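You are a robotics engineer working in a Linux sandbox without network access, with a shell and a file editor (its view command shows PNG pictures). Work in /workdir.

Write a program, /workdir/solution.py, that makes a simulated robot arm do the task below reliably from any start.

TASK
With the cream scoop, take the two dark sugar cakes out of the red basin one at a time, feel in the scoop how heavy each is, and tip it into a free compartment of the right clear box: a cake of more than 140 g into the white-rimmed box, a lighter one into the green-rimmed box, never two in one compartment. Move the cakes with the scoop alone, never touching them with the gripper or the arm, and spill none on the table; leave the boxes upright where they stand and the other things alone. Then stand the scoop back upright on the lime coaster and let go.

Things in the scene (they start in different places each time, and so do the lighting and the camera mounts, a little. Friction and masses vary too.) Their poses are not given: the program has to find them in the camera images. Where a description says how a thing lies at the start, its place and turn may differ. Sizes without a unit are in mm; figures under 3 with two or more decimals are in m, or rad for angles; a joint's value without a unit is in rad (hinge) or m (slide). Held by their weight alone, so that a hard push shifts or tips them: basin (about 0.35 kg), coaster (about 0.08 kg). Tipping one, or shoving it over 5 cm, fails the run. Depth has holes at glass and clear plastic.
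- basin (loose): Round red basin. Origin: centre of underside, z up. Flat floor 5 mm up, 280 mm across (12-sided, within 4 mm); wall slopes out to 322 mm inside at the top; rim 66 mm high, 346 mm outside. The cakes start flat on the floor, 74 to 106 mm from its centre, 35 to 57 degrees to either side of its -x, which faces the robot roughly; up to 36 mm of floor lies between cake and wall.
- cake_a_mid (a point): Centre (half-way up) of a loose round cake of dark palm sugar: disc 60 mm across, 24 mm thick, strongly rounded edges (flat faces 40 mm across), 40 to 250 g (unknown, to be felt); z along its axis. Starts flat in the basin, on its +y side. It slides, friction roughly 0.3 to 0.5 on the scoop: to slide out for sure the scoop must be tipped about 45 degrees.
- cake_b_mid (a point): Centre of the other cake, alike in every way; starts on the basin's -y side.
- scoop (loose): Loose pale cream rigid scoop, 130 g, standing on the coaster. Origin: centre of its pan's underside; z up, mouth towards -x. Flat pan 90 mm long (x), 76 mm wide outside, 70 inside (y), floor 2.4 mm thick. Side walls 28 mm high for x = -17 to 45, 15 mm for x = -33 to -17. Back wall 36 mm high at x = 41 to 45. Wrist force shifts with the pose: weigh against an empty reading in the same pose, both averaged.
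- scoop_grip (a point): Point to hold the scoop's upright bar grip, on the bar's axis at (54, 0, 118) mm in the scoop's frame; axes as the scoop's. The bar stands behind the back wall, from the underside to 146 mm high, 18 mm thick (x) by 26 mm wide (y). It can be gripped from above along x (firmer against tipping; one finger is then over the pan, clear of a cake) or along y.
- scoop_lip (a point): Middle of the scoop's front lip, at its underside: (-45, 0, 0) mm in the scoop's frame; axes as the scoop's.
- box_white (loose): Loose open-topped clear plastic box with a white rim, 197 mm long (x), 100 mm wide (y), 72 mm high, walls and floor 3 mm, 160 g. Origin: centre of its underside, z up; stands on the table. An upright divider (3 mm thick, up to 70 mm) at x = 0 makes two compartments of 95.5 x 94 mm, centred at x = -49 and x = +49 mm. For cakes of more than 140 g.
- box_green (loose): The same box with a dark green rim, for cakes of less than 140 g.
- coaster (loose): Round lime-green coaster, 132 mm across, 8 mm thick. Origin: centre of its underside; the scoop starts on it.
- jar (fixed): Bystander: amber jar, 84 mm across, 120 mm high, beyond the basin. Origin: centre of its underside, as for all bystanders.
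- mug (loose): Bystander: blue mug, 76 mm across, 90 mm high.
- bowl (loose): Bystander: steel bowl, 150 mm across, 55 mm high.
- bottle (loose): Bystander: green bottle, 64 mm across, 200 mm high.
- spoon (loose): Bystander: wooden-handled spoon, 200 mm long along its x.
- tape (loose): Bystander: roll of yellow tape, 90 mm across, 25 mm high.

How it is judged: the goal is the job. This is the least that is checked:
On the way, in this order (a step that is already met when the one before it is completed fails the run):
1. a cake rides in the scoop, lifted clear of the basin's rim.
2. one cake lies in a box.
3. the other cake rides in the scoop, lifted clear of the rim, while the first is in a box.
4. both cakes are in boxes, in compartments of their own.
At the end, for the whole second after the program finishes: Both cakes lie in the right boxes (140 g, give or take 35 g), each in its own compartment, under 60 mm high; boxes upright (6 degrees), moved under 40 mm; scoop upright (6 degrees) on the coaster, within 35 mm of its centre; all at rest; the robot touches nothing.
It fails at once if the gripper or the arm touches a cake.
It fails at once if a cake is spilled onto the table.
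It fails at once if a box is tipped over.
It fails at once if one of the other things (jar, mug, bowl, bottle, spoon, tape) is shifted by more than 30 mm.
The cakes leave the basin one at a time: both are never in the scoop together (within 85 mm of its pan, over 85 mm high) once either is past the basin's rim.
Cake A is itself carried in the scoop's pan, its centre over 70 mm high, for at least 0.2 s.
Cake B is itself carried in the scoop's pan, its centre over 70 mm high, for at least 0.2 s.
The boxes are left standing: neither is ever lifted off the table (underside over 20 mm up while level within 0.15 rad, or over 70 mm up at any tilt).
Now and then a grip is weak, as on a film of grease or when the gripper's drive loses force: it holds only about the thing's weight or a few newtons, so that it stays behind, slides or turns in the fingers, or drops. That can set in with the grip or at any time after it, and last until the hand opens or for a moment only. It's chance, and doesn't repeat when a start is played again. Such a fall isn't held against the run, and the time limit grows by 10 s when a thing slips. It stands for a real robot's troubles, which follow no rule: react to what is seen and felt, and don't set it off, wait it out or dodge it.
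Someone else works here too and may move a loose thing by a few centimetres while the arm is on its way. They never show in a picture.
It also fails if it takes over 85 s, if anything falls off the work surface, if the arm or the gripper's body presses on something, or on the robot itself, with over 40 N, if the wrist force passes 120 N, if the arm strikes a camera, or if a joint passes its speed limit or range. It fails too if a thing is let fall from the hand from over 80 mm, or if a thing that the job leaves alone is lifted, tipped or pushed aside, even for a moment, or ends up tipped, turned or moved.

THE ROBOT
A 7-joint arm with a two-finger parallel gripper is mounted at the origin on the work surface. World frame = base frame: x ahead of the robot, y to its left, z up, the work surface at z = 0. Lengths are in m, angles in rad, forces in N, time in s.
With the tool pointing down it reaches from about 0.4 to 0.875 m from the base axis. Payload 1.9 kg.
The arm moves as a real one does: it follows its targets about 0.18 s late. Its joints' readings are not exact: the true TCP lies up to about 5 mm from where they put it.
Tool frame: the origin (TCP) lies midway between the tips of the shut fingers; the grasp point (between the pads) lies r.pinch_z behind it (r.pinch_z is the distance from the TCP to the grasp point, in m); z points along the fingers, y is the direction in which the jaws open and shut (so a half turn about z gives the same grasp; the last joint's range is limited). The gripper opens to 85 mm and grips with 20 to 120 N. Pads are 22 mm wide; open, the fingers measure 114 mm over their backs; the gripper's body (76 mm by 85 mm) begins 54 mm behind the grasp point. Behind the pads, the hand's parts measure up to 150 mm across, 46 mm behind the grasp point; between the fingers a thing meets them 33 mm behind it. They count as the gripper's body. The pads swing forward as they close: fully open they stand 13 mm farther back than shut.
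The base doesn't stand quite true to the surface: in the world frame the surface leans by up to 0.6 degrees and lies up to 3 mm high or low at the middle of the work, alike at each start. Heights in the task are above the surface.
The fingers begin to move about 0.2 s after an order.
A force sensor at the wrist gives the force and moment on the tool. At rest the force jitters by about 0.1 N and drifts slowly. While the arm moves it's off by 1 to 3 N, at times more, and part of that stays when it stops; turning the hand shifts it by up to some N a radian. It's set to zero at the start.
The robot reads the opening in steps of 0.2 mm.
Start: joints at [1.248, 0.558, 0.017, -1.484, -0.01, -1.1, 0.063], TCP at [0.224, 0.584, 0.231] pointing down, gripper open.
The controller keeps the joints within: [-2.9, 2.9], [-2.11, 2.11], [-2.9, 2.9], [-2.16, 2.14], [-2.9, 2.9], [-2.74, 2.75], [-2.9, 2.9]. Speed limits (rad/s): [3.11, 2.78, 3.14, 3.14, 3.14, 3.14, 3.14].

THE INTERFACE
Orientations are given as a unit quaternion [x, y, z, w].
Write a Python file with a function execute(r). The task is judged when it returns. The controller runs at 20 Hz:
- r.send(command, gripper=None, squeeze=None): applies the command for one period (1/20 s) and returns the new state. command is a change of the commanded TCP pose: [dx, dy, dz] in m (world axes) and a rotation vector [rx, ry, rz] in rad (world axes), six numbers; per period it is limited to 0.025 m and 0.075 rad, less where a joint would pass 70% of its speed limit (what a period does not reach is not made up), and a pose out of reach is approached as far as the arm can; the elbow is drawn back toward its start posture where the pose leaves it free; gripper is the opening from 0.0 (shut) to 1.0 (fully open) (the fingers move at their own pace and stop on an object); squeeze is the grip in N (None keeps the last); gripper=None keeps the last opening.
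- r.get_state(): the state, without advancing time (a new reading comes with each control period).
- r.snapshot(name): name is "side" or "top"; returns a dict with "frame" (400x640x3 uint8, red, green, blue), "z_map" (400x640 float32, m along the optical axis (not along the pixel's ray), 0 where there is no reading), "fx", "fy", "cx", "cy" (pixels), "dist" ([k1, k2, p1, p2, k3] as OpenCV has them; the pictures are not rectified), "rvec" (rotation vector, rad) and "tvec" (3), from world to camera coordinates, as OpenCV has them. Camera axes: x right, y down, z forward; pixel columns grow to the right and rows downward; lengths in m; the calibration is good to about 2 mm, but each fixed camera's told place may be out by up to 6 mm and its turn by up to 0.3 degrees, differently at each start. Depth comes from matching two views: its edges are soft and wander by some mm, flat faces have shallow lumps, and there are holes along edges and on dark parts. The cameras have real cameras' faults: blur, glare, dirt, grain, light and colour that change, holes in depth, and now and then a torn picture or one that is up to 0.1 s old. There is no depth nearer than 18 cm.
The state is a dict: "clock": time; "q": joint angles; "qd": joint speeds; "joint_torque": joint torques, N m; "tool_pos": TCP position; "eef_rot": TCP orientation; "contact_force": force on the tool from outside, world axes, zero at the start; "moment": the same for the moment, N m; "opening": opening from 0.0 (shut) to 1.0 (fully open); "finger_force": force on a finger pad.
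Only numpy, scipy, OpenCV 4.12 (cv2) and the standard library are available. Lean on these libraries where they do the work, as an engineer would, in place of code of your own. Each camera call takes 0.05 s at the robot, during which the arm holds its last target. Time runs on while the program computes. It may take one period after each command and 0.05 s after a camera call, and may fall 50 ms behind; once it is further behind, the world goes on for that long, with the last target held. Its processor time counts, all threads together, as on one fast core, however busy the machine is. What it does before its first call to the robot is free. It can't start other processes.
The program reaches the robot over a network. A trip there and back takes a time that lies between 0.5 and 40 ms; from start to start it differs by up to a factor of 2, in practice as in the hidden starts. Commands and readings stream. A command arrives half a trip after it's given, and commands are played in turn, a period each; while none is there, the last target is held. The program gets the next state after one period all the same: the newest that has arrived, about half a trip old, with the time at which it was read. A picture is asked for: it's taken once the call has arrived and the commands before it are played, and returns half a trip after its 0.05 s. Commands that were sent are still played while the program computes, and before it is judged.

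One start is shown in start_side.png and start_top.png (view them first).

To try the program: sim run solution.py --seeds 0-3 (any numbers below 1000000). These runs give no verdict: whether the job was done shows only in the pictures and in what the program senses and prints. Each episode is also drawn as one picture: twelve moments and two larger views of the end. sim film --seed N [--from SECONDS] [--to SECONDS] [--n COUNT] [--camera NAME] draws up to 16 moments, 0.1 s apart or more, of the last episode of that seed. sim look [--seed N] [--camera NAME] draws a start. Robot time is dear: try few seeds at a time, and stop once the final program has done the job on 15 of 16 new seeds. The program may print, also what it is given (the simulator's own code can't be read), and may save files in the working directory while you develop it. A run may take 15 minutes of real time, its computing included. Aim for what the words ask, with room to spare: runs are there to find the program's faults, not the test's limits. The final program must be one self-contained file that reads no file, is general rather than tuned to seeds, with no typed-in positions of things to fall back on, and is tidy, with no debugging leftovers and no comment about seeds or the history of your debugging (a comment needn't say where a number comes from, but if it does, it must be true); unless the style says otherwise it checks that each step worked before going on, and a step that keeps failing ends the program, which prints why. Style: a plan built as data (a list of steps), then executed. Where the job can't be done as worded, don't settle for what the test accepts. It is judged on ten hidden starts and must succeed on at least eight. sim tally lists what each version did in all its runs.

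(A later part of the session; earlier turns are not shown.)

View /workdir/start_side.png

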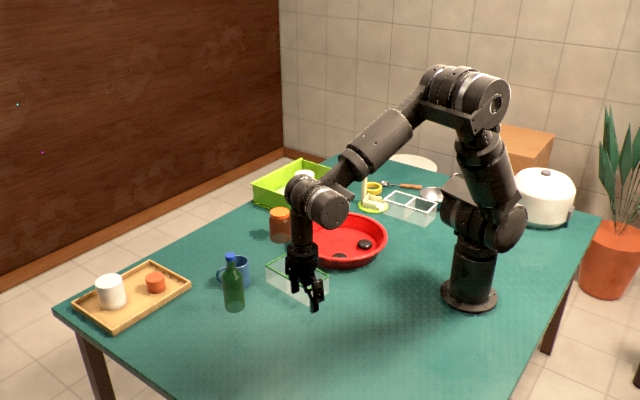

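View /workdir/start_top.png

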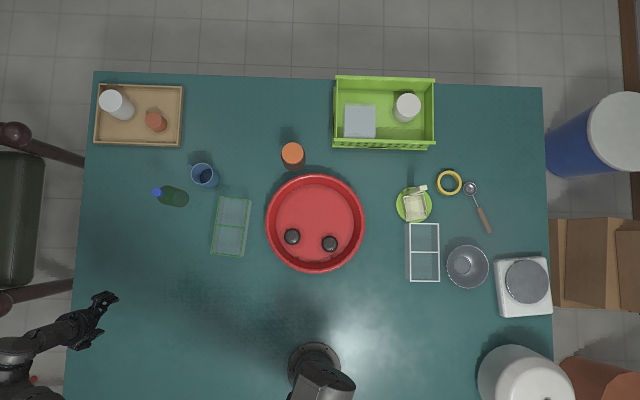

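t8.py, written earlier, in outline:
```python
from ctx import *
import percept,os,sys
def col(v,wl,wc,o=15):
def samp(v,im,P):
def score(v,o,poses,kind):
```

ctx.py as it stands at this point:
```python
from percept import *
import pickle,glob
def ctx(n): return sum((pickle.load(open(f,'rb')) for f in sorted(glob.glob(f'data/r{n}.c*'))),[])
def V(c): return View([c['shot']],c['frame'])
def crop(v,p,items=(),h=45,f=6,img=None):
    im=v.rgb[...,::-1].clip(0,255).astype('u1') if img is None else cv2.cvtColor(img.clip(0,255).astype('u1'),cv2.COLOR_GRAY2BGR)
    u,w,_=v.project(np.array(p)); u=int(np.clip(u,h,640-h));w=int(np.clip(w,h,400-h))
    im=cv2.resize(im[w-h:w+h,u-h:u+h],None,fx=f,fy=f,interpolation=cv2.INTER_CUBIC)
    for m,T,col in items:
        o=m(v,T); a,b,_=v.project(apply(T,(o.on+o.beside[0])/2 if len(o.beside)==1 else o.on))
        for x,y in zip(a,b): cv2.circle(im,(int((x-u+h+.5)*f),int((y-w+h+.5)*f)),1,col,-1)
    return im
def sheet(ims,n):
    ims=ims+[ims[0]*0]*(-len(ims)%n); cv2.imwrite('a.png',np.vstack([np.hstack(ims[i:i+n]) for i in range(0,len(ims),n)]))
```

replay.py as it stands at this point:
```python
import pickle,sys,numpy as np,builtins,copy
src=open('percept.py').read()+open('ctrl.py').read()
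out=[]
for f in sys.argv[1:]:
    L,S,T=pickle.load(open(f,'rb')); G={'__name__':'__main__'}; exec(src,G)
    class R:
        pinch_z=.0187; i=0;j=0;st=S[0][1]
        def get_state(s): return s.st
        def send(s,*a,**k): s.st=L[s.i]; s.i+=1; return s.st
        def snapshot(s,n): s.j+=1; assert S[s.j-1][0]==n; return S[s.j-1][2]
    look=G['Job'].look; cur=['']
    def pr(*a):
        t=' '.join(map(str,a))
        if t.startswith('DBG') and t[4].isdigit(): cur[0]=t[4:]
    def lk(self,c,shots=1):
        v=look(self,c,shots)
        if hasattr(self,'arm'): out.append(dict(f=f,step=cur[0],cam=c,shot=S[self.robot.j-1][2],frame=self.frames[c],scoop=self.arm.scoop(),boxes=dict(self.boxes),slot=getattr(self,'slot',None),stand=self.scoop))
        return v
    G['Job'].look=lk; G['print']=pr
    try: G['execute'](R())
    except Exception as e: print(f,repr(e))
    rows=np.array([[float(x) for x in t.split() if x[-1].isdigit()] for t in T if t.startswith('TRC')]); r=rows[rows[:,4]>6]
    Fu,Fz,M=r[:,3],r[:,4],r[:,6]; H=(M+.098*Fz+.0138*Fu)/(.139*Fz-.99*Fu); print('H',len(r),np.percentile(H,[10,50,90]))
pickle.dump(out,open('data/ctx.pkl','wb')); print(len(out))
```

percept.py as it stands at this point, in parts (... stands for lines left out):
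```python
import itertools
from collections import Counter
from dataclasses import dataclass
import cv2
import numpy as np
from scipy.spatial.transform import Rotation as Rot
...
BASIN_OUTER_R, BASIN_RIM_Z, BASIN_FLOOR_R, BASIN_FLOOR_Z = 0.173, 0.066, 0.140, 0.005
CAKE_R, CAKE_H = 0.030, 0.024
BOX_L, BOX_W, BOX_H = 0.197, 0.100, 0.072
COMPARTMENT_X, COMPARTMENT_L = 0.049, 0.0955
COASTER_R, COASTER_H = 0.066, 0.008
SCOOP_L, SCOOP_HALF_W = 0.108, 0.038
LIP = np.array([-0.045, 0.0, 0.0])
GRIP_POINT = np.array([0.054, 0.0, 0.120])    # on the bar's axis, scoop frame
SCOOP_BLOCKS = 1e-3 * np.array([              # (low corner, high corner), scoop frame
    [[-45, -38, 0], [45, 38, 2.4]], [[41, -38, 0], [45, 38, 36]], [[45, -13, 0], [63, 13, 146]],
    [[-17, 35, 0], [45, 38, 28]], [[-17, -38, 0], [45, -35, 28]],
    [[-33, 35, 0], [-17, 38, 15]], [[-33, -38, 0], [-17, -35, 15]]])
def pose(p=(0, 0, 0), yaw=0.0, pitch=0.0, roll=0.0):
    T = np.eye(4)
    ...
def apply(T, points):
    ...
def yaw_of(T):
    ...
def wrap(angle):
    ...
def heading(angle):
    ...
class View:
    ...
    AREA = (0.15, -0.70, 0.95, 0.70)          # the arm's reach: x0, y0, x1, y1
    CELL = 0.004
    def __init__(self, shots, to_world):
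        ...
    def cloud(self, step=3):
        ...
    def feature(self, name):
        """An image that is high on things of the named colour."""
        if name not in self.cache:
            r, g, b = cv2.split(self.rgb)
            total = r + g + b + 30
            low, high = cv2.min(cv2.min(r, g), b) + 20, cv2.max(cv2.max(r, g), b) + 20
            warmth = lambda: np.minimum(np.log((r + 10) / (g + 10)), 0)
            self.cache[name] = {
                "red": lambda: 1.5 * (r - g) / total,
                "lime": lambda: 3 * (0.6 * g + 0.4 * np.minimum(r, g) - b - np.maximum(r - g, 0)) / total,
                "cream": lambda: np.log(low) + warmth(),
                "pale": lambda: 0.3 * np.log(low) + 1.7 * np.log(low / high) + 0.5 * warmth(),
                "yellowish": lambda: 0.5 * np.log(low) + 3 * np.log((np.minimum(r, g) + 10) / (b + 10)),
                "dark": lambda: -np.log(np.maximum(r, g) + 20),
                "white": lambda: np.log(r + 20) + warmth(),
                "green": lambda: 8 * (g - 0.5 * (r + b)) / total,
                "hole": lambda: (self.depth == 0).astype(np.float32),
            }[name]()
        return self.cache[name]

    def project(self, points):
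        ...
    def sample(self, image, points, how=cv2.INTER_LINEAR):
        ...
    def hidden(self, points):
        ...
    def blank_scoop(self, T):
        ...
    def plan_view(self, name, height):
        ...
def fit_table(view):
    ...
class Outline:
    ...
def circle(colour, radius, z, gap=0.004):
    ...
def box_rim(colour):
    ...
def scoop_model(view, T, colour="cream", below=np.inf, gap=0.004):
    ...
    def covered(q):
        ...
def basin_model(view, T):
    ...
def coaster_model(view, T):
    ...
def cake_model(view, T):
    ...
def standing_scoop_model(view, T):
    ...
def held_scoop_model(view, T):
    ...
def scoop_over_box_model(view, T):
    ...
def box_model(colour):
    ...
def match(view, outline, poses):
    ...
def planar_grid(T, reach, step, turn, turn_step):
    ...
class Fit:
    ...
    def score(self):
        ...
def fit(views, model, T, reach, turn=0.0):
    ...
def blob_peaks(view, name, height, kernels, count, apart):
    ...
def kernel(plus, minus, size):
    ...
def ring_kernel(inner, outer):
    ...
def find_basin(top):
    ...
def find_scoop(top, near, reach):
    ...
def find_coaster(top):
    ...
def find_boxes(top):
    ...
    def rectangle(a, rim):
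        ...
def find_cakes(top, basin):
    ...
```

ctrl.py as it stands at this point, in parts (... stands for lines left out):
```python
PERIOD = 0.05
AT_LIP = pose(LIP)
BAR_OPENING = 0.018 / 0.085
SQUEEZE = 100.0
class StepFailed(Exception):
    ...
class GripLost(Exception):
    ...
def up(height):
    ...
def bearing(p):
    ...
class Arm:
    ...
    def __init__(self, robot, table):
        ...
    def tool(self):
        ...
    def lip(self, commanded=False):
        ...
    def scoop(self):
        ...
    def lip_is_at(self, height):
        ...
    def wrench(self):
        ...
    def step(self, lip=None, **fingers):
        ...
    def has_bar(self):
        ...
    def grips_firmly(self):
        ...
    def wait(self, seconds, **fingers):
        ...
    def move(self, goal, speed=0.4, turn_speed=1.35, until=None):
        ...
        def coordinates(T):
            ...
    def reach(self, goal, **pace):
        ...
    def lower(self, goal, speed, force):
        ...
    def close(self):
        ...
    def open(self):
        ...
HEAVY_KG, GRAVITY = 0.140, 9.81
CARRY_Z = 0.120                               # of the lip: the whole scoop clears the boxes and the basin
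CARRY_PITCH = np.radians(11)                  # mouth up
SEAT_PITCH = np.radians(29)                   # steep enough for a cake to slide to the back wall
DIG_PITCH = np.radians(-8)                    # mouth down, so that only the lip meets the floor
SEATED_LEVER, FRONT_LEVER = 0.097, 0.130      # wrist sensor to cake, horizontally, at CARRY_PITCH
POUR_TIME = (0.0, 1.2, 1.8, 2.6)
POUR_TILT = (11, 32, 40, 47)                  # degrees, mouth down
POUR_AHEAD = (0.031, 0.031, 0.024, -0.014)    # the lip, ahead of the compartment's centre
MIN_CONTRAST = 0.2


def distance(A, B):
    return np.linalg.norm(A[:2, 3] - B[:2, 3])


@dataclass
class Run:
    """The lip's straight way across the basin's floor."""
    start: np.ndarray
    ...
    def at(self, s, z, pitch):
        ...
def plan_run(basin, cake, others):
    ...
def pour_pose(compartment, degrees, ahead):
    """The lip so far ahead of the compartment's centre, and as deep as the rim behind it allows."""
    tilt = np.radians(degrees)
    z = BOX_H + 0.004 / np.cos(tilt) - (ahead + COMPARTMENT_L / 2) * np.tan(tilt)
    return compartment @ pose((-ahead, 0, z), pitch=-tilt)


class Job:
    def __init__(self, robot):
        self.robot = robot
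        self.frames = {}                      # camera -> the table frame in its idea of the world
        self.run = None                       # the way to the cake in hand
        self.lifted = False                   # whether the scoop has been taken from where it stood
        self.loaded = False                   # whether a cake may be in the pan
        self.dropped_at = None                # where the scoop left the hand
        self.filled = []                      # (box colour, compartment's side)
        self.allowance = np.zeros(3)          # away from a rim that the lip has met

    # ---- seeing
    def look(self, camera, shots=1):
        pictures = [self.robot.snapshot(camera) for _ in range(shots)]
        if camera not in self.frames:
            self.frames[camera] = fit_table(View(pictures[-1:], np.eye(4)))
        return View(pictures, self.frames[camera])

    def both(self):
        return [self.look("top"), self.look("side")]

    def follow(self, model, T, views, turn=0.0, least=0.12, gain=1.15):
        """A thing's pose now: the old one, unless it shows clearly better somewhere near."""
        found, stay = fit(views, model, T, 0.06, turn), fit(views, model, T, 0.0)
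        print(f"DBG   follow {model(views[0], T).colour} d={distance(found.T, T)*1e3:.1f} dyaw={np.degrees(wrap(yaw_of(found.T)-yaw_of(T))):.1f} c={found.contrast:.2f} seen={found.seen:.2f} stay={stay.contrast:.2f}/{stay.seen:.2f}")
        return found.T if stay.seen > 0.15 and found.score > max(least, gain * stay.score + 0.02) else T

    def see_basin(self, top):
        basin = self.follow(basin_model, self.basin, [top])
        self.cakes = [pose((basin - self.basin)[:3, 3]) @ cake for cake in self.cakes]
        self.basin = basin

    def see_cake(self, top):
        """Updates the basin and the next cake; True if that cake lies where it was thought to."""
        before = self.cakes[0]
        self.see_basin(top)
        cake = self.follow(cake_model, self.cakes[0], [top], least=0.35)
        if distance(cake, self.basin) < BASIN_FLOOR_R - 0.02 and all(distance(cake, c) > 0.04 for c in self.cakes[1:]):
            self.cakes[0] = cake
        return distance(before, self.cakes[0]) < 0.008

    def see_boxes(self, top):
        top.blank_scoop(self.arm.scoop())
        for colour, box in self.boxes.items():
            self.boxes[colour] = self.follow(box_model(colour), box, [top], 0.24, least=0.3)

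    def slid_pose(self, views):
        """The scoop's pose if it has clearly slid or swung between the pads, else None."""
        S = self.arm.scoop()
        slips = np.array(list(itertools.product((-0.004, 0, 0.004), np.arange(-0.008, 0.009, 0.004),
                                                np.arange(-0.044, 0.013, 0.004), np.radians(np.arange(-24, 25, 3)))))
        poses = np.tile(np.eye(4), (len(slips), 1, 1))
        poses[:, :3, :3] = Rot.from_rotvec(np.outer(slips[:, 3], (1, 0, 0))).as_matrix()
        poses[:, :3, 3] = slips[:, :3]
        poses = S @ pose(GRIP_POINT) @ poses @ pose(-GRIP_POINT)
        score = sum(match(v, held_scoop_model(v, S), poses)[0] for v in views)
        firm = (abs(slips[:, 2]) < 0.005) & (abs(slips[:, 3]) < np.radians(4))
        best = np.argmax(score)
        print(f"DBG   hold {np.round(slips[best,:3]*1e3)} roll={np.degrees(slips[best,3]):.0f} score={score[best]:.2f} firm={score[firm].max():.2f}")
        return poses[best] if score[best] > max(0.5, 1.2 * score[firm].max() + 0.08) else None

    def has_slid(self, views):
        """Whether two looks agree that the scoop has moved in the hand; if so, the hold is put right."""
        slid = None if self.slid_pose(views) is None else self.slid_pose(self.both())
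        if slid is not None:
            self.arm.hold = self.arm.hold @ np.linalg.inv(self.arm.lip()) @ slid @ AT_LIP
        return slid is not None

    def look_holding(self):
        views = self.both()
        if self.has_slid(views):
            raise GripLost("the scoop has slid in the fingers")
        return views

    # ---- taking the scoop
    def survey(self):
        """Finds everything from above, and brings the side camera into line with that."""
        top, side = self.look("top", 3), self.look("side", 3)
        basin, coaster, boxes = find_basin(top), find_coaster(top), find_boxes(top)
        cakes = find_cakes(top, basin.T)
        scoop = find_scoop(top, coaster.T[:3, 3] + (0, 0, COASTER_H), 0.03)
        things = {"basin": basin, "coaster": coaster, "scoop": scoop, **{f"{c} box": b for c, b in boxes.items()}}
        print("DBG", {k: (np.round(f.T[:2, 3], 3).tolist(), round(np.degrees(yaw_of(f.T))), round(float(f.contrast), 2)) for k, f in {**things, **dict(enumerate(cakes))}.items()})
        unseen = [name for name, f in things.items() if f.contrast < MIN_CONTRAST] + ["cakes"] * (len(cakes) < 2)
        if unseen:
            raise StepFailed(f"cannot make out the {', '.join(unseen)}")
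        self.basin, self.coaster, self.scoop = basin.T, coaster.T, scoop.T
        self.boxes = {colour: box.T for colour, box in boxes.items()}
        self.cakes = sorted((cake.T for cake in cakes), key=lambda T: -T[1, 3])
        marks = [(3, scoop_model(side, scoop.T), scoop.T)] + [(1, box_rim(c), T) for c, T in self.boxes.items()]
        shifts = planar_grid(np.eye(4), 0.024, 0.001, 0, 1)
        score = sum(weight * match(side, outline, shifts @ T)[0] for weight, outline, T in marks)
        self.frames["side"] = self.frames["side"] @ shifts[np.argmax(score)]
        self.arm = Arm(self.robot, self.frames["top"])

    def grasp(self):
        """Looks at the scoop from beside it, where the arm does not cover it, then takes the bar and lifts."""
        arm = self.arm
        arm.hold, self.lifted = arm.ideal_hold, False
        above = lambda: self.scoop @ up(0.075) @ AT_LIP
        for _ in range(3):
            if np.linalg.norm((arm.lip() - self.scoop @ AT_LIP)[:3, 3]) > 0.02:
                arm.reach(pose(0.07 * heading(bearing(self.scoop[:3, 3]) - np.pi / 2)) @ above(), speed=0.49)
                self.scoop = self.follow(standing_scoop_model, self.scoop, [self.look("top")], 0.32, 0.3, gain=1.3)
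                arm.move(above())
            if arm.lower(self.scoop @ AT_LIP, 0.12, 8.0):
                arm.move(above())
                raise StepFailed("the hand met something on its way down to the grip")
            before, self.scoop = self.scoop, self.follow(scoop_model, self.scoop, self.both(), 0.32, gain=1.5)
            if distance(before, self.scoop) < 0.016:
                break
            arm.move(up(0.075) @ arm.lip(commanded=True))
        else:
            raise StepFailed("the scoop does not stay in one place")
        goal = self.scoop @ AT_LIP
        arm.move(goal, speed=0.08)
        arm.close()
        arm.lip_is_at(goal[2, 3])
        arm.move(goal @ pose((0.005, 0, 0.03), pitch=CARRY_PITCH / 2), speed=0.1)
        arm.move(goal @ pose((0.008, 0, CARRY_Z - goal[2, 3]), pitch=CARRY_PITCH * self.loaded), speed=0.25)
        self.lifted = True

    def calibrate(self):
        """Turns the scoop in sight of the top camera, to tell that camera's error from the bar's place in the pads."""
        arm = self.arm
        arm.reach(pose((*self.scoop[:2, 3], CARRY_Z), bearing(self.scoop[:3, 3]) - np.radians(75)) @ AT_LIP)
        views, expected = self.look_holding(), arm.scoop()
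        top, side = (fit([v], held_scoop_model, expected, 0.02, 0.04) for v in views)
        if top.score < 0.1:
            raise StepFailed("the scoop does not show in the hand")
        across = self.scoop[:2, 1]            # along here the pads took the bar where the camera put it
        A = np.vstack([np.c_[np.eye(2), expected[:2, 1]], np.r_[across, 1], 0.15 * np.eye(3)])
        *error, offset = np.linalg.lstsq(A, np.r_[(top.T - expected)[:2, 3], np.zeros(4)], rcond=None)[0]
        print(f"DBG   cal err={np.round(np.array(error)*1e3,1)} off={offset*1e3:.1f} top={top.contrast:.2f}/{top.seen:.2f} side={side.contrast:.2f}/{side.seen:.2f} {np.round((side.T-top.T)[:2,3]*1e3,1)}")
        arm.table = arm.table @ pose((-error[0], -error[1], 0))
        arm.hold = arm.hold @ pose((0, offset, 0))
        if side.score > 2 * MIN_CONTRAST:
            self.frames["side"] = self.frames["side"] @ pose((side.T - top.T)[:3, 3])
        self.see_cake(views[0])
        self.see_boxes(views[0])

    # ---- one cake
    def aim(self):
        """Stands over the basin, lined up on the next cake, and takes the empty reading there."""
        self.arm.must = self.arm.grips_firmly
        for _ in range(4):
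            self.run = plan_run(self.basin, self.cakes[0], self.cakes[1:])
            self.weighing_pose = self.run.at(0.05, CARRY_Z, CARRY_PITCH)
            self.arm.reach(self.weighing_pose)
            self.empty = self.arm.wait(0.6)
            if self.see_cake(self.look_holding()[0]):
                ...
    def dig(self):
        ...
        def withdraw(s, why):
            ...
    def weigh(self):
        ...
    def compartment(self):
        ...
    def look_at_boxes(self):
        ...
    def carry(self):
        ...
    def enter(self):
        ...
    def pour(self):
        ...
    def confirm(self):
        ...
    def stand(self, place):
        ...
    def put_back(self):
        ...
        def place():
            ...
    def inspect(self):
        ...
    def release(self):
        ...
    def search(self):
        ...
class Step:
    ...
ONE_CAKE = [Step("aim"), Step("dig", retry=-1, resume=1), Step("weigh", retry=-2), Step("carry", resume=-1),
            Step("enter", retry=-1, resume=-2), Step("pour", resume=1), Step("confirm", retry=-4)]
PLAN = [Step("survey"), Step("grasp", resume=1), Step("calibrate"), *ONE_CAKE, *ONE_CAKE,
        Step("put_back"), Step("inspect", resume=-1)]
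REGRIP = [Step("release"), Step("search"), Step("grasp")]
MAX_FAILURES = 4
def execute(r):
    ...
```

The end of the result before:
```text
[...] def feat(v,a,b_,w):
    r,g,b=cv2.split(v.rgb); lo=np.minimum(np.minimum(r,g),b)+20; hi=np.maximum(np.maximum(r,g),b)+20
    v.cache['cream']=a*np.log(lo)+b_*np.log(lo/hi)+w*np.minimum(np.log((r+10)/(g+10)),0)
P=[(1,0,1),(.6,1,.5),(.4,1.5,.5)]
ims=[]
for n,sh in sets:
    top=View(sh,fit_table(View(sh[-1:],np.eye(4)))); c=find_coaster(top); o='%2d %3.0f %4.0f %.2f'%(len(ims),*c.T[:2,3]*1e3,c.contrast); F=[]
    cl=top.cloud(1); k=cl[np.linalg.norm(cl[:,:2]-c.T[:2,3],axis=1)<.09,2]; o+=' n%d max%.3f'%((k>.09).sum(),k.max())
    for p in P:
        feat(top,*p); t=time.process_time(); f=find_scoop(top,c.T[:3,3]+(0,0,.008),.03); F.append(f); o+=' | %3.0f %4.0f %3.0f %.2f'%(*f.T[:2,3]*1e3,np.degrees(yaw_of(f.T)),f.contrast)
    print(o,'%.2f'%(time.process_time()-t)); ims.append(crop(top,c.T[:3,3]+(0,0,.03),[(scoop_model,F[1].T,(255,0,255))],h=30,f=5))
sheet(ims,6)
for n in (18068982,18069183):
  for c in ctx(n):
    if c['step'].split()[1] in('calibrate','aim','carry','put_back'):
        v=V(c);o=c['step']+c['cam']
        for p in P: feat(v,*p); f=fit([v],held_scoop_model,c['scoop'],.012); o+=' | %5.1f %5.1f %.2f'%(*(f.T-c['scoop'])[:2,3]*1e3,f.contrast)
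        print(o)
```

```bash
cd /workdir; cat > t9.py <<'E'
from t8 import *
def job2(n):
    out=[]
    for c in ctx(n):
        st=c['step'].split()[1]
        if st not in('calibrate','aim','weigh','carry','put_back','confirm','dig') or (n in('18701448','18782651') and c['t']>11) or (n=='18701433' and c['t']>10.5) or (n=='18701377' and c['t']>25) or n in('18069275',) : continue
        T=c['scoop']; v=V(c); o=scoop_model(v,T,below=.09)
        P=planar_grid(T,.03,.002,0,1)
        s,seen=score(v,o,P,('c',.15,3,0,.15,.07,.3)); i=s.argmax()
        out.append((st,c['cam'],seen,s[i],*(P[i,:2,3]-T[:2,3])*1e3,n,c['t'],v.eye))
    return out
from multiprocessing import Pool
R=sum(Pool(4).map(job2,runs),[])
print(len(runs),R[0][-1],R[1][-1])
for k in sorted({r[:2] for r in R}):
    A=np.array([r[2:6] for r in R if r[:2]==k]); print(k,len(A),'seen',np.percentile(A[:,0],[0,10,50,100]).round(2),'score',np.percentile(A[:,1],[0,10,50]).round(2),'dx',np.percentile(A[:,2],[0,10,50,90,100]).round(),'dy',np.percentile(A[:,3],[0,10,50,90,100]).round())
ims=[]
for n in runs:
    for c in ctx(n):
        if c['step'].split()[1]=='calibrate' and c['cam']=='top':
            ims.append(crop(V(c),c['scoop'][:3,3],[(held_scoop_model,c['scoop'],(255,0,255))],h=40,f=3)); break
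sheet(ims[-24:],6)
E
python t9.py
```

View /workdir/a.png

```text
16 [0.43357402 0.01587742 1.25168847] [-0.40700906  1.40098883  1.06049131]
('aim', 'side') 21 seen [1. 1. 1. 1.] score [0.83 0.91 0.97] dx [-8. -4.  0.  4.  8.] dy [-14. -10.  -4.   0.   8.]
('aim', 'top') 21 seen [0.03 0.07 0.47 0.96] score [0.34 0.36 0.64] dx [-12.  -2.  -2.   2.  20.] dy [-20.  -6.   0.   4.   6.]
('calibrate', 'side') 16 seen [1. 1. 1. 1.] score [0.52 0.56 0.89] dx [-14. -14.  -2.  -1.   4.] dy [-4.  0.  7. 28. 30.]
('calibrate', 'top') 16 seen [0.36 0.54 0.67 0.81] score [0.2  0.48 0.52] dx [-12.  -7.  -3.   3.   4.] dy [ 0.  0.  6. 11. 12.]
('carry', 'side') 24 seen [0.97 0.99 1.   1.  ] score [0.27 0.66 0.8 ] dx [-8. -4.  0.  7. 10.] dy [-10.  -6.   1.   6.   8.]
('carry', 'top') 24 seen [0.74 0.89 0.92 0.98] score [0.4  0.48 0.66] dx [-4. -3.  0.  4.  6.] dy [-16. -12.  -5.   0.   2.]
('confirm', 'top') 20 seen [0.08 0.12 0.3  0.81] score [0.24 0.28 0.52] dx [-30. -30.   2.   4.  20.] dy [-28. -26.  -5.   5.  22.]
('dig', 'top') 21 seen [0.1  0.26 0.38 0.58] score [0.26 0.34 0.62] dx [-26. -10.  -2.   2.  18.] dy [-26. -10.  -6.  -2.  18.]
('put_back', 'side') 10 seen [1. 1. 1. 1.] score [0.57 0.69 0.93] dx [-8. -6. -3.  0.  2.] dy [ 2.  2.  4. 10. 12.]
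('put_back', 'top') 10 seen [0.67 0.74 0.89 0.96] score [0.49 0.52 0.74] dx [-2. -2. -1.  0.  2.] dy [-2. -0.  2.  4.  4.]
('weigh', 'side') 21 seen [1. 1. 1. 1.] score [0.81 0.89 0.97] dx [-14.  -4.  -2.   4.   8.] dy [-12. -10.  -2.   2.  10.]
('weigh', 'top') 21 seen [0.06 0.07 0.51 0.96] score [0.3  0.33 0.59] dx [-12.  -4.  -2.   4.  20.] dy [-8. -6.  0.  6. 16.]
```

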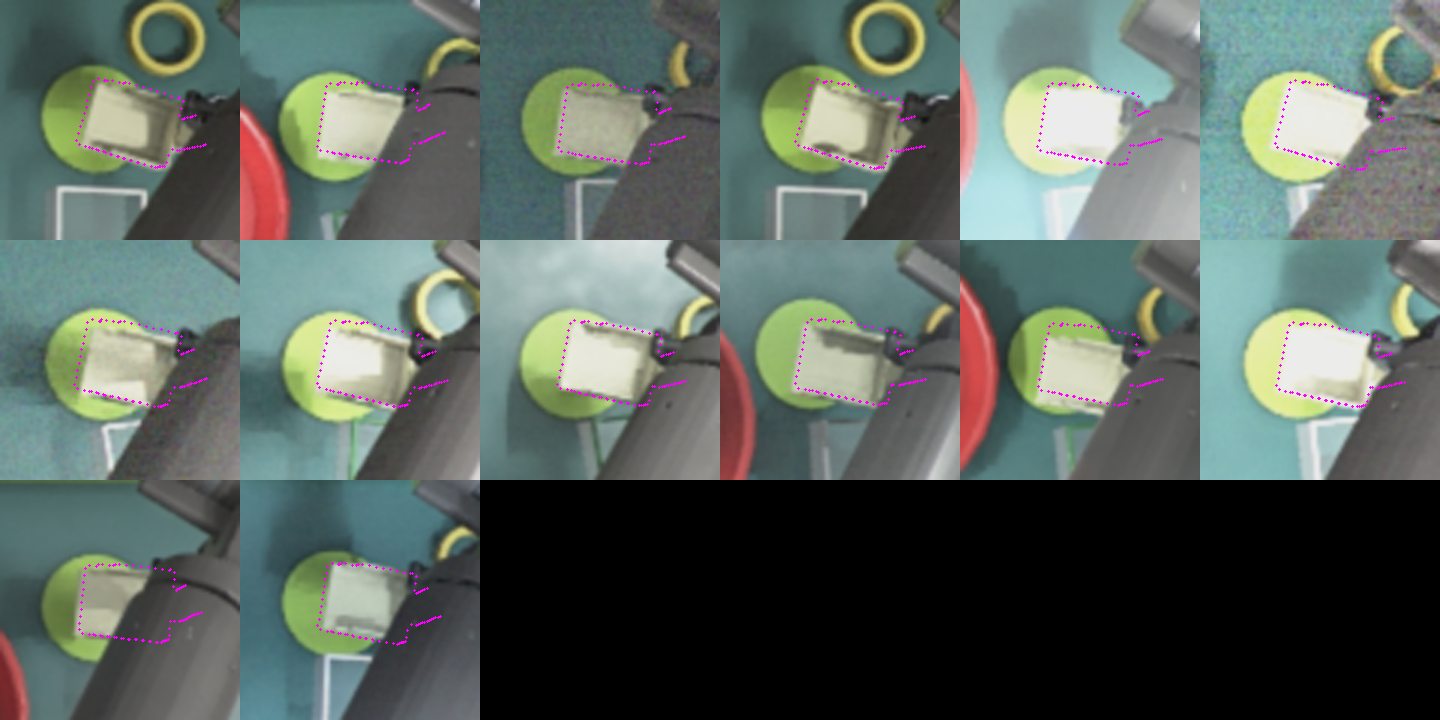

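```bash
cd /workdir; cat > t10.py <<'E'
from ctx import *
import os
runs=[os.path.basename(f)[1:-4] for f in sorted(glob.glob('data/r*.log'))]
rows=[];ims=[]
for n in runs:
    for c in ctx(n):
        st=c['step'].split()[1]
        if c['cam']=='top' and st in('aim','carry','confirm','put_back','calibrate'):
            v=V(c);T=c['scoop']; s=match(v,held_scoop_model(v,T),T[None])[1][0]
            rows.append((st,round(T[1,3],2),round(T[0,3],2),round(np.degrees(yaw_of(T))),round(float(s),2)))
            if n==runs[-1]: ims.append(cv2.resize(v.rgb[...,::-1].clip(0,255).astype('u1'),None,fx=.8,fy=.8))
for st in ('aim','confirm','calibrate','put_back'): print(st,[tuple(map(float,r[1:])) for r in sorted(rows) if r[0]==st])
sheet(ims,3)
E
python t10.py
```

View /workdir/a.png

```text
aim [(-0.05, 0.52, -55.0, 0.5), (-0.04, 0.52, 29.0, 0.34), (-0.03, 0.5, 49.0, 0.88), (-0.03, 0.51, -43.0, 0.43), (-0.01, 0.57, -49.0, 0.52), (-0.0, 0.57, -46.0, 0.45), (0.0, 0.57, 36.0, 1.0), (0.0, 0.6, -37.0, 0.09), (0.01, 0.57, -41.0, 0.19), (0.01, 0.6, 57.0, 0.98), (0.02, 0.53, -39.0, 0.19), (0.02, 0.53, -39.0, 0.19), (0.02, 0.56, 61.0, 0.98), (0.03, 0.49, -39.0, 0.06), (0.03, 0.5, -38.0, 0.07), (0.03, 0.5, 47.0, 0.97), (0.03, 0.53, 53.0, 0.96), (0.03, 0.53, 53.0, 0.97), (0.05, 0.53, -17.0, 0.0), (0.05, 0.58, -52.0, 0.25), (0.06, 0.52, 71.0, 0.97), (0.06, 0.55, -51.0, 0.19), (0.06, 0.58, 46.0, 0.94), (0.08, 0.53, -53.0, 0.17), (0.08, 0.53, -51.0, 0.16)]
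confirm [(-0.21, 0.44, -159.0, 0.16), (-0.18, 0.37, -157.0, 0.33), (-0.17, 0.44, -164.0, 0.1), (-0.17, 0.44, -164.0, 0.11), (-0.17, 0.46, -157.0, 0.0), (-0.15, 0.4, -165.0, 0.42), (-0.15, 0.49, -164.0, 0.12), (0.02, 0.53, -130.0, 0.02), (0.02, 0.54, -130.0, 0.0), (0.05, 0.46, -130.0, 0.46), (0.05, 0.46, -130.0, 0.47), (0.05, 0.47, -130.0, 0.26), (0.05, 0.47, -130.0, 0.36), (0.05, 0.49, -130.0, 0.08), (0.05, 0.49, -130.0, 0.1), (0.1, 0.39, -156.0, 0.8), (0.11, 0.49, -156.0, 0.56), (0.11, 0.51, -161.0, 0.44), (0.13, 0.51, -160.0, 0.49), (0.2, 0.45, -159.0, 0.68)]
calibrate [(-0.34, 0.56, -106.0, 0.87), (-0.34, 0.56, -106.0, 0.88), (-0.32, 0.55, -105.0, 0.55), (-0.32, 0.57, -104.0, 0.57), (-0.32, 0.57, -104.0, 0.58), (-0.31, 0.58, -104.0, 0.77), (-0.31, 0.58, -103.0, 0.57), (-0.31, 0.58, -103.0, 0.57), (-0.3, 0.57, -103.0, 0.57), (-0.29, 0.6, -101.0, 0.51), (-0.28, 0.57, -102.0, 0.57), (-0.28, 0.6, -100.0, 0.53), (-0.27, 0.56, -101.0, 0.58), (-0.27, 0.6, -100.0, 0.55), (-0.26, 0.58, -100.0, 0.54), (-0.24, 0.62, -96.0, 0.34)]
put_back [(-0.33, 0.57, -106.0, 0.95), (-0.33, 0.58, -106.0, 0.95), (-0.32, 0.56, -105.0, 0.93), (-0.31, 0.59, -103.0, 0.95), (-0.28, 0.62, -100.0, 0.89), (-0.27, 0.59, -100.0, 0.92), (-0.27, 0.62, -99.0, 0.95), (-0.26, 0.57, -100.0, 0.7), (-0.26, 0.62, -99.0, 0.78), (-0.23, 0.63, -95.0, 0.54)]
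```

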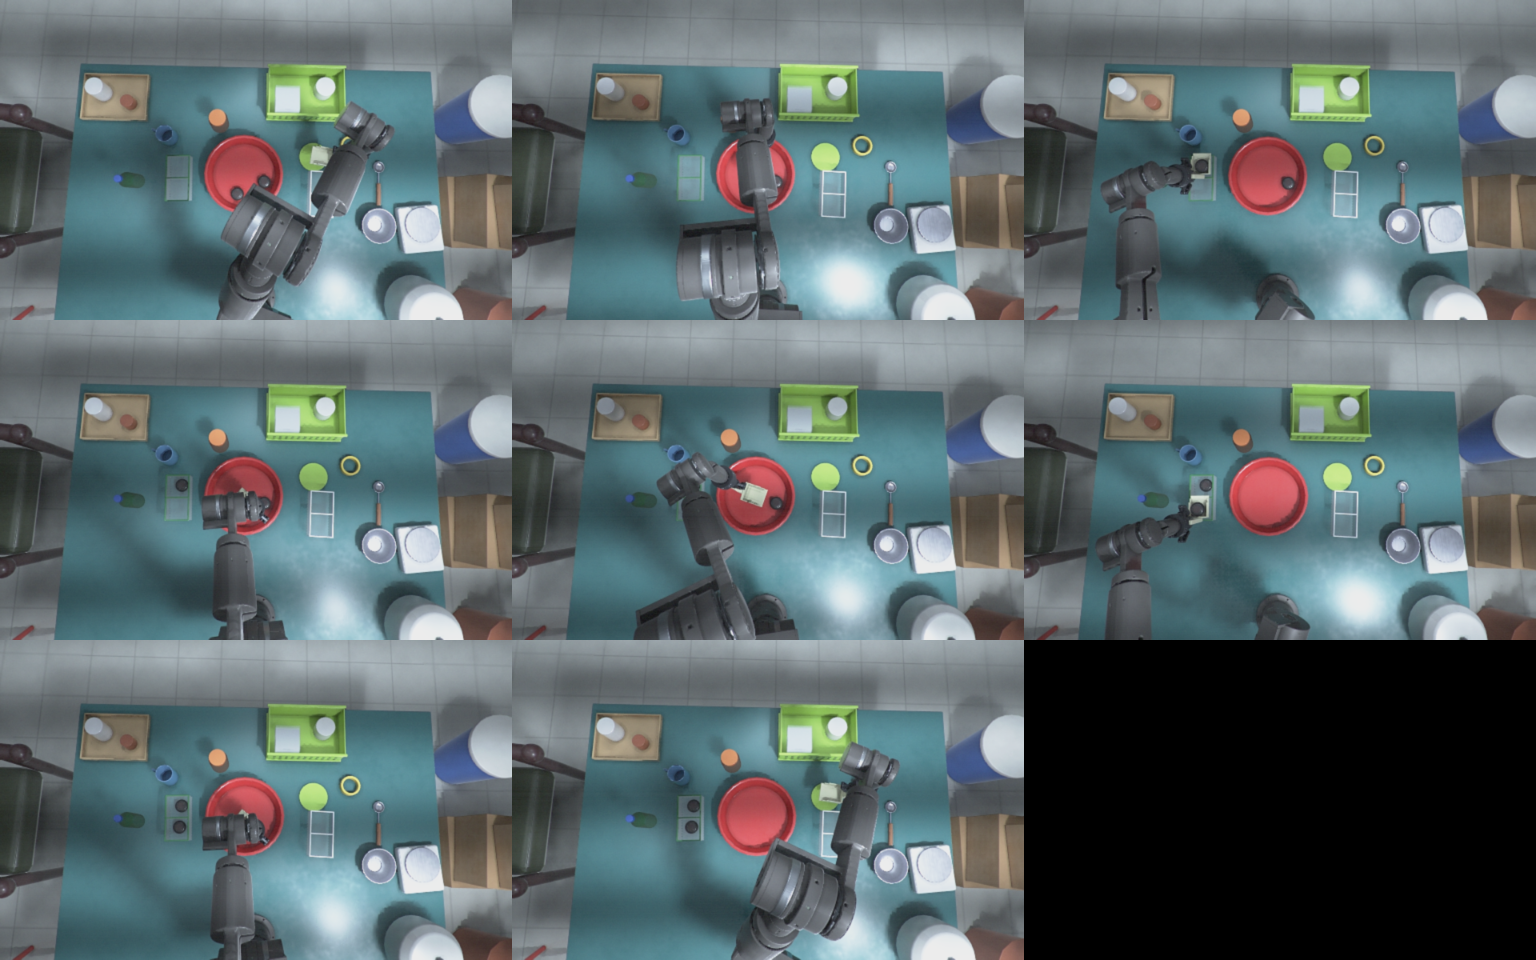

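```bash
cd /workdir; cat > t11.py <<'E'
from ctx import *
import os
runs=[os.path.basename(f)[1:-4] for f in sorted(glob.glob('data/r*.log'))]
def chroma(v,lum,gain):
    r,g,b=cv2.split(np.log(v.rgb+15)); a,c=(0,.15) if v.eye[1]<.5 else (.07,.3)
    v.cache['cream']=(lum*(r+g+b)/3-gain*np.hypot(r-g-a,g-b-c)).astype('f4')
def far_rim(v,T):
    o=basin_model(v,T); d=apply(np.linalg.inv(T),v.eye); k=(o.on[:,:2]@d[:2])/np.linalg.norm(d[:2])<0.06
    return Outline('red',o.on[k],[o.beside[0][k]])
def job(n):
    C=ctx(n); fs=fit_table(View([C[1]['shot']],np.eye(4))); top=V(C[0]); side=View([C[1]['shot']],fs); chroma(side,.15,3)
    k=[c for c in C if 'scoop' in c]
    if not k: return n
    basin=find_basin(top).T; boxes=k[0]['boxes']; scoop=k[0]['stand']; co=find_coaster(top).T
    sh=planar_grid(np.eye(4),.024,.001,0,1); S={}
    S['box']=sum(match(side,box_rim(c),sh@T)[0] for c,T in boxes.items()); S['basin']=match(side,far_rim(side,basin),sh@basin)[0]
    S['scoop']=match(side,scoop_model(side,scoop),sh@scoop)[0]; S['coaster']=match(side,coaster_model(side,co),sh@co)[0]
    S['box+bas']=S['box']+2*S['basin']; S['all']=S['box+bas']+2*S['scoop']
    o=n+' '+' '.join('%s %3.0f %3.0f (%.2f)'%(a,*sh[s.argmax(),:2,3]*1e3,s.max()) for a,s in S.items())
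    for c,c2 in zip(C,C[1:]):
        if c['cam']=='top' and c2['cam']=='side' and c['step'].split()[1] in('aim','calibrate'):
            t=V(c); s=View([c2['shot']],fs); chroma(t,.15,3); chroma(s,.15,3); a=fit([t],held_scoop_model,c['scoop'],.02); b=fit([s],held_scoop_model,c['scoop'],.03)
            if a.seen>.5: o+=' | %s %3.0f %3.0f'%(c['step'].split()[1][0],*(b.T-a.T)[:2,3]*1e3)
    return o
from multiprocessing import Pool
for o in Pool(4).map(job,runs): print(o)
print([round(np.degrees(yaw_of([c for c in ctx(n) if 'stand' in c][0]['stand']))) for n in runs])
E
python t11.py
```

```text
18068982 box  -1 -12 (0.32) basin  -6   6 (0.51) scoop   2 -14 (0.77) coaster  -2   1 (0.39) box+bas   0 -11 (1.17) all   0 -12 (2.69) | c   4 -14 | a   3 -14
18069123
18069183 box   6   9 (0.48) basin   1  17 (0.31) scoop  23 -13 (0.57) coaster  13 -11 (0.01) box+bas   6  10 (1.03) all   6  10 (1.80) | c   6   6 | a  13  -1
18069275 box  -2   5 (0.70) basin  -4   8 (0.44) scoop  -3  22 (0.05) coaster  -5  18 (0.32) box+bas  -2   5 (1.59) all  -2   5 (1.65)
18400874 box  -9  -6 (0.77) basin -11  -4 (0.52) scoop  -9  -8 (0.63) coaster -16   3 (0.30) box+bas -10  -6 (1.81) all  -9  -6 (3.06) | c  -7 -13 | a  -4 -16
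18400979 box  -1 -12 (0.32) basin  -6   6 (0.51) scoop   4 -16 (0.77) coaster  -2   1 (0.39) box+bas   0 -11 (1.17) all   0 -12 (2.65) | c   2 -13 | a   1 -15
18401115 box  18   1 (0.59) basin  11  15 (0.38) scoop  14   8 (0.78) coaster  24 -22 (0.24) box+bas  19   2 (1.27) all  19   2 (2.74) | c  16  -2 | a  25  -5
18401246 box  -2   5 (0.70) basin  -4   8 (0.44) scoop   3   1 (0.87) coaster  -5  18 (0.32) box+bas  -2   5 (1.59) all  -1   5 (3.28) | c  -2   4 | a   2  -3
18701377 box  10   1 (0.46) basin   0  16 (0.45) scoop  10  -4 (0.86) coaster   6  10 (0.36) box+bas  10   1 (1.16) all  10  -1 (2.81) | c  12   1
18701433 box   3   3 (0.37) basin  -3  16 (0.43) scoop   5  -1 (0.64) coaster   2  13 (0.32) box+bas   3   4 (1.11) all   3   3 (2.35) | c  -6  25 | c  -7  25
18701448 box  -4   5 (0.38) basin -15  20 (0.42) scoop  -4  -4 (0.49) coaster  -9  11 (0.33) box+bas  -4   5 (1.13) all  -3   3 (1.96) | c  -6  -4 | c  -6  -4
18701481 box  10  -8 (0.32) basin   4  10 (0.28) scoop  18 -17 (0.55) coaster  15 -24 (0.12) box+bas  10  -7 (0.68) all  10  -7 (1.72) | c  10  -4 | a  10  -8 | a  13 -13
18782651 box   3  -1 (0.57) basin  -5   9 (0.44) scoop   6 -11 (0.66) coaster -24 -24 (0.08) box+bas   3  -1 (1.36) all   3  -2 (2.38) | c   4  -2
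18788384 box  -3   6 (0.53) basin  -7  15 (0.40) scoop  -4   4 (0.62) coaster  -6  15 (0.38) box+bas  -3   6 (1.25) all  -3   6 (2.45) | c  -3   8 | a   2   2
18819553 box  -4  12 (0.26) basin   8  24 (0.31) scoop  -5   5 (0.51) coaster -22 -24 (0.29) box+bas  -4  13 (0.75) all  -5  10 (1.66) | a   0   3
18830213 box   4  10 (0.81) basin  -2  23 (0.56) scoop   4  10 (0.68) coaster  -5  17 (0.45) box+bas   4  11 (1.86) all   4  11 (3.19) | c   5   6 | a   4   9
Traceback (most recent call last):
  File "/workdir/t11.py", line 27, in <module>
    print([round(np.degrees(yaw_of([c for c in ctx(n) if 'stand' in c][0]['stand']))) for n in runs])
                                   ~~~~~~~~~~~~~~~~~~~~~~~~~~~~~~~~~~~^^^
IndexError: list index out of range
```

```bash
cd /workdir; cat > t12.py <<'E'
from ctx import *
import os,itertools
runs=[os.path.basename(f)[1:-4] for f in sorted(glob.glob('data/r*.log'))]
def chroma(v,lum,gain,ref):
    r,g,b=cv2.split(np.log(v.rgb+15)); v.cache['cream']=(lum*(r+g+b)/3-gain*np.hypot(r-g-ref[0],g-b-ref[1])).astype('f4')
def learn(v,T):
    P=apply(T,scoop_model(v,T).on); L=np.log(v.rgb+15); x=np.array([v.sample(np.ascontiguousarray(L[...,i]),P) for i in range(3)]); return np.median(x[0]-x[1]),np.median(x[1]-x[2])
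slips=np.array(list(itertools.product((-.006,0,.006),np.arange(-.012,.013,.004),np.arange(-.044,.013,.004),np.radians(np.arange(-24,25,4)))))
PS=np.tile(np.eye(4),(len(slips),1,1)); PS[:,:3,:3]=Rot.from_rotvec(np.outer(slips[:,3],(1,0,0))).as_matrix(); PS[:,:3,3]=slips[:,:3]
firm=(abs(slips[:,2])<.005)&(abs(slips[:,3])<np.radians(5)); gp=pose(GRIP_POINT)
DS=[pose(),pose((0,0,.016)),pose((0,0,.03)),pose(roll=-.26)]
def job(n):
    C=ctx(n); k=[c for c in C if 'scoop' in c]
    if not k or n=='18069275': return []
    fs=fit_table(View([C[1]['shot']],np.eye(4))); top=V(C[0]); side=View([C[1]['shot']],fs); chroma(side,.15,3,(.03,.22))
    sh=planar_grid(np.eye(4),.024,.001,0,1); sc=k[0]['stand']
    s=sum(match(side,box_rim(c),sh@T)[0] for c,T in k[0]['boxes'].items())+match(side,scoop_model(side,sc),sh@sc)[0]; fs=fs@sh[s.argmax()]
    lr=[learn(top,sc),learn(View([C[1]['shot']],fs),sc)]; print(n,np.round(lr,2).tolist(),round(np.degrees(yaw_of(sc))))
    out=[]
    for c,c2 in zip(C,C[1:]):
        st=c['step'].split()[1]
        if not(c['cam']=='top' and c2['cam']=='side' and st in('aim','calibrate','carry','weigh','put_back')) or (n in('18701448','18782651') and c['t']>11) or (n=='18701433' and c['t']>10.5) or (n=='18701377' and c['t']>25): continue
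        vs=[V(c),View([c2['shot']],fs)]; row=[]
        for refs in ([(0,.15),(.07,.3)],[(.03,.22)]*2,lr):
            for v,ref in zip(vs,refs): chroma(v,.15,3,ref)
            r=[]
            for D in DS:
                S=c['scoop']@gp@D@np.linalg.inv(gp); P=S@gp@PS@np.linalg.inv(gp); sc=[match(v,held_scoop_model(v,S),P)[0] for v in vs]
                r.append([(x.max(),x[firm].max()) for x in (sc[0]+sc[1],sc[1])])
            row.append(r)
        out.append((n,c['step'],np.array(row)))
    return out
from multiprocessing import Pool
R=sum(Pool(4).map(job,runs),[]); A=np.array([r[2] for r in R]); print(A.shape)
for f in range(3):
  for w in range(2):
    d=A[:,f,:,w,0]-A[:,f,:,w,1]; print(f,w,'none',np.sort(d[:,0])[-5:].round(2),'score',np.percentile(A[:,f,0,w,0],[0,10,50]).round(2),[np.percentile(d[:,j],[10,50]).round(2).tolist() for j in (1,2,3)])
for r in R:
    if r[2][1,0,0,0]-r[2][1,0,0,1]>.08: print(r[0],r[1],r[2][1,0].round(2).tolist())
E
python t12.py
```

```text
18400874 [[-0.029999999329447746, 0.1599999964237213], [-0.029999999329447746, 0.30000001192092896]] 3
18701377 [[-0.029999999329447746, 0.17000000178813934], [-0.0, 0.30000001192092896]] 5
18701481 [[-0.05999999865889549, 0.1599999964237213], [-0.0, 0.15000000596046448]] -18
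18068982 [[-0.019999999552965164, 0.1899999976158142], [-0.05000000074505806, 0.3400000035762787]] 1
18701433 [[-0.019999999552965164, 0.14000000059604645], [-0.07000000029802322, 0.36000001430511475]] 4
18701448 [[-0.05000000074505806, 0.18000000715255737], [-0.019999999552965164, 0.2800000011920929]] -3
18782651 [[-0.03999999910593033, 0.17000000178813934], [0.11999999731779099, 0.25]] -1
18788384 [[-0.019999999552965164, 0.10000000149011612], [-0.0, 0.23999999463558197]] -17
18400979 [[-0.029999999329447746, 0.20999999344348907], [-0.05999999865889549, 0.3400000035762787]] 1
18401246 [[-0.009999999776482582, 0.07999999821186066], [0.029999999329447746, 0.3100000023841858]] 30
18819553 [[-0.03999999910593033, 0.20999999344348907], [0.14000000059604645, 0.2199999988079071]] 31
18069183 [[-0.03999999910593033, 0.17000000178813934], [0.05999999865889549, 0.2199999988079071]] 3
18401115 [[-0.009999999776482582, 0.029999999329447746], [0.009999999776482582, 0.25999999046325684]] -29
18830213 [[-0.07000000029802322, 0.09000000357627869], [-0.019999999552965164, 0.3199999928474426]] -5
(92, 3, 4, 2, 2)
0 0 none [0.02 0.02 0.03 0.07 0.09] score [0.98 1.08 1.41] [[0.11, 0.22], [0.32, 0.52], [0.16, 0.35]]
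0 1 none [0.01 0.01 0.01 0.13 0.14] score [0.27 0.7  0.93] [[0.0, 0.1], [0.23, 0.37], [0.01, 0.13]]
1 0 none [0.02 0.02 0.03 0.03 0.07] score [0.85 0.99 1.33] [[0.09, 0.2], [0.28, 0.46], [0.18, 0.38]]
1 1 none [0.02 0.02 0.03 0.1  0.1 ] score [0.25 0.63 0.91] [[0.01, 0.11], [0.22, 0.35], [0.02, 0.13]]
2 0 none [0.02 0.02 0.02 0.03 0.05] score [0.82 1.02 1.39] [[0.09, 0.2], [0.3, 0.49], [0.17, 0.38]]
2 1 none [0.02 0.03 0.04 0.05 0.07] score [0.17 0.68 0.91] [[0.0, 0.1], [0.22, 0.36], [0.01, 0.14]]
```

```bash
cd /workdir; cp percept.py percept.bak; cp ctrl.py ctrl.bak; python - <<'E'
p=open('percept.py').read(); c=open('ctrl.py').read()
def rep(s,a,b):
    assert s.count(a)==1,a
    return s.replace(a,b)
p=rep(p,'''            warmth = lambda: np.minimum(np.log((r + 10) / (g + 10)), 0)
''','''            warmth = lambda: np.minimum(np.log((r + 10) / (g + 10)), 0)
            off_cream = lambda: cv2.magnitude(np.log((r + 15) / (g + 15)), np.log((g + 15) / (b + 15)) - 0.22)
''')
p=rep(p,'''lambda: np.log(low) + warmth(),
                "pale"''','''lambda: 0.15 * np.log(total) - 3 * off_cream(),
                "pale"''')
a=c.index('    def slid_pose'); b=c.index('    def has_slid')
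c=c[:a]+'''    def slid_pose(self, views):
        """The scoop's pose if it has clearly slid or swung between the pads, else None."""
        S = self.arm.scoop()
        poses = S @ pose(GRIP_POINT) @ SLIPS @ pose(-GRIP_POINT)
        score = sum(match(v, held_scoop_model(v, S), poses)[0] for v in views)
        firm = (abs(SLIPS[:, 2, 3]) < 0.005) & (abs(SLIPS[:, 2, 1]) < 0.08)
        best = np.argmax(score)
        print(f"DBG   hold {np.round(SLIPS[best,:3,3]*1e3)} roll={np.degrees(SLIPS[best,2,1]):.0f} score={score[best]:.2f} firm={score[firm].max():.2f}")
        return poses[best] if score[best] > max(0.7, score[firm].max() + 0.2) else None

'''+c[b:]
c=rep(c,'''MIN_CONTRAST = 0.2
''','''MIN_CONTRAST = 0.2
SLIPS = np.array([pose(p, roll=roll)          # the ways the bar can move between the pads, with room for camera error
                  for p in 1e-3 * np.array(list(itertools.product((-6, 0, 6), range(-12, 13, 4), range(-44, 13, 4))))
                  for roll in np.radians(range(-24, 25, 4))])
''')
c=rep(c,'''        marks = [(3, scoop_model(side, scoop.T), scoop.T)] + [(1, box_rim(c), T) for c, T in self.boxes.items()]
''','''        marks = [(scoop_model(side, scoop.T), scoop.T)] + [(box_rim(c), T) for c, T in self.boxes.items()]
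''')
c=rep(c,"sum(weight * match(side, outline, shifts @ T)[0] for weight, outline, T in marks)","sum(match(side, outline, shifts @ T)[0] for outline, T in marks)")
a=c.index('    def grasp'); b=c.index('        goal = self.scoop @ AT_LIP\n')
c=c[:a]+'''    def approach(self, watchful):
        """Looks at the scoop from beside it, where the arm does not cover it, and lowers the hand round the bar.

        A watchful approach goes up again, and returns False, if the side camera sees the scoop move meanwhile."""
        arm = self.arm
        above = lambda: self.scoop @ up(0.075) @ AT_LIP
        arm.reach(pose(0.07 * heading(bearing(self.scoop[:3, 3]) - np.pi / 2)) @ above(), speed=0.49)
        self.scoop = self.follow(standing_scoop_model, self.scoop, [self.look("top")], 0.32, 0.3, gain=1.3)
        shown = fit([self.look("side")], scoop_model, self.scoop, 0.01).T
        arm.move(above())
        if arm.lower(self.scoop @ AT_LIP, 0.12, 8.0):
            arm.move(above())
            raise StepFailed("the hand met something on its way down to the grip")
        if watchful and distance(shown, self.follow(scoop_model, shown, [self.look("side")], 0.16, 0.4, 1.6)) > 0.012:
            arm.move(above())
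            return False
        return True

    def grasp(self):
        """Takes the bar and lifts the scoop."""
        arm = self.arm
        arm.hold, self.lifted = arm.ideal_hold, False
        if np.linalg.norm((arm.lip() - self.scoop @ AT_LIP)[:3, 3]) > 0.02 and not self.approach(watchful=True):
            self.approach(watchful=False)
'''+c[b:]
a=c.index('    def calibrate'); b=c.index('    # ---- one cake')
c=c[:a]+'''    def calibrate(self):
        """Shows the scoop, turned, against the red basin, to tell the cameras' errors from the bar's place in the pads."""
        arm, centre = self.arm, self.basin[:3, 3]
        arm.reach(pose(centre + (0.02, -0.01, CARRY_Z), bearing(centre) - np.radians(90), np.radians(18)))
        views, expected = self.both(), arm.scoop()
        top = fit(views[:1], held_scoop_model, expected, 0.03, 0.04)
        if top.score < MIN_CONTRAST:
            raise StepFailed("the scoop does not show in the hand")
        across = self.scoop[:2, 1]            # along here the pads took the bar where the camera put it
        A = np.vstack([np.c_[np.eye(2), expected[:2, 1]], np.r_[across, 1], 0.15 * np.eye(3)])
        *error, offset = np.linalg.lstsq(A, np.r_[(top.T - expected)[:2, 3], np.zeros(4)], rcond=None)[0]
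        if self.has_slid(views, top.T):
            raise GripLost("the scoop has slid in the fingers")
        arm.table = arm.table @ pose((-error[0], -error[1], 0))
        arm.hold = arm.hold @ pose((0, offset, 0))
        side = fit(views[1:], held_scoop_model, top.T, 0.01)
        print(f"DBG   cal res={np.round((top.T - expected)[:2, 3]*1e3,1)} err={np.round(np.array(error)*1e3,1)} off={offset*1e3:.1f} top={top.contrast:.2f}/{top.seen:.2f} side={side.contrast:.2f}/{side.seen:.2f} {np.round((side.T-top.T)[:2,3]*1e3,1)}")
        if side.score > 3 * MIN_CONTRAST:
            self.frames["side"] = self.frames["side"] @ pose((side.T - top.T)[:3, 3])
        views[0].blank_scoop(top.T)
        self.see_cake(views[0])
        self.see_boxes(views[0])

'''+c[b:]
# slid check: move after the correction so that arm.scoop() is what the top camera shows
c=rep(c,'''        if self.has_slid(views, top.T):
            raise GripLost("the scoop has slid in the fingers")
        arm.table = arm.table @ pose((-error[0], -error[1], 0))
        arm.hold = arm.hold @ pose((0, offset, 0))
''','''        arm.table = arm.table @ pose((-error[0], -error[1], 0))
        arm.hold = arm.hold @ pose((0, offset, 0))
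''')
open('percept.py','w').write(p); open('ctrl.py','w').write(c)
E
cat > t13.py <<'E'
from ctx import *
import os
runs=[os.path.basename(f)[1:-4] for f in sorted(glob.glob('data/r*.log'))]
for n in runs:
    C=ctx(n); o=n
    for c,c2 in zip(C,C[1:]):
        st=c['step'].split()[1]
        if c['cam']=='top' and c2['cam']=='side' and st=='inspect':
            vs=[V(c),V(c2)]
            for w in (vs,vs[:1],vs[1:]):
                f=fit(w,scoop_model,c['stand'],.04,.24); o+=' | %.2f/%.2f %2.0f'%(f.contrast,f.seen,np.linalg.norm((f.T-c['stand'])[:2,3])*1e3)
        if c['cam']=='top' and st=='aim':
            v=V(c)
            if fit([v],held_scoop_model,c['scoop'],0).seen>.8:
                v.cache['nr']=-v.feature('red')
                for col in('cream','yellowish','nr'):
                    f=fit([v],lambda v,T:scoop_model(v,T,col,.09),c['scoop'],.03,.04); o+=' %s %.1f %.1f %.2f'%(col[0],*(f.T-c['scoop'])[:2,3]*1e3,f.contrast)
    print(o)
E
python t13.py
```

```text
18068982 c -1.5 -7.5 0.96 y -4.0 -7.0 0.86 n -3.5 -6.5 0.68 | 0.90/1.00  2 | 0.92/1.00  3 | 0.88/1.00  2
18069123
18069183 | 0.79/0.90  2 | 0.88/0.83  1 | 0.72/1.00 12
18069275
18400874 c -1.5 -2.5 0.97 y -2.5 -3.5 0.72 n -3.0 -5.0 0.57 | 0.87/0.99  1 | 0.88/0.97  1 | 0.86/1.00  3
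18400979 c 2.5 -6.5 0.97 y -2.0 -8.0 0.87 n -2.0 -7.5 0.68 | 0.90/1.00  1 | 0.93/1.00  2 | 0.88/1.00  0
18401115 c -12.0 -4.5 0.72 y -12.5 -5.0 0.32 n -12.0 -4.0 0.31 | 0.62/0.80 17 | 0.39/1.00 32 | 0.82/1.00  8
18401246 c 1.0 -2.5 0.92 y -1.0 -4.0 0.60 n 0.0 -3.0 0.54 | 0.67/0.99  1 | 0.57/0.97  4 | 0.82/1.00  6
18701377
18701433
18701448
18701481 c -5.5 -3.5 0.99 y -6.5 -2.0 0.68 n -7.0 -2.5 0.66 | 0.53/0.98  2 | 0.75/0.97  3 | 0.55/1.00 34
18782651
18788384 c 2.0 -2.0 0.92 y 1.5 -1.0 0.78 n 1.5 -1.0 0.50 | 0.64/0.99  4 | 0.54/0.99  8 | 0.82/1.00  0
18819553 c -2.0 -5.0 0.99 y -0.5 -5.0 0.71 n -3.0 -5.0 0.68 | 0.70/0.76  2 | 0.85/0.61  1 | 0.73/1.00 13
18830213 c -6.0 -6.5 0.92 y -5.0 -5.5 0.80 n -4.5 -5.0 0.65 | 0.81/0.90  1 | 0.83/0.79  1 | 0.82/1.00  2
```

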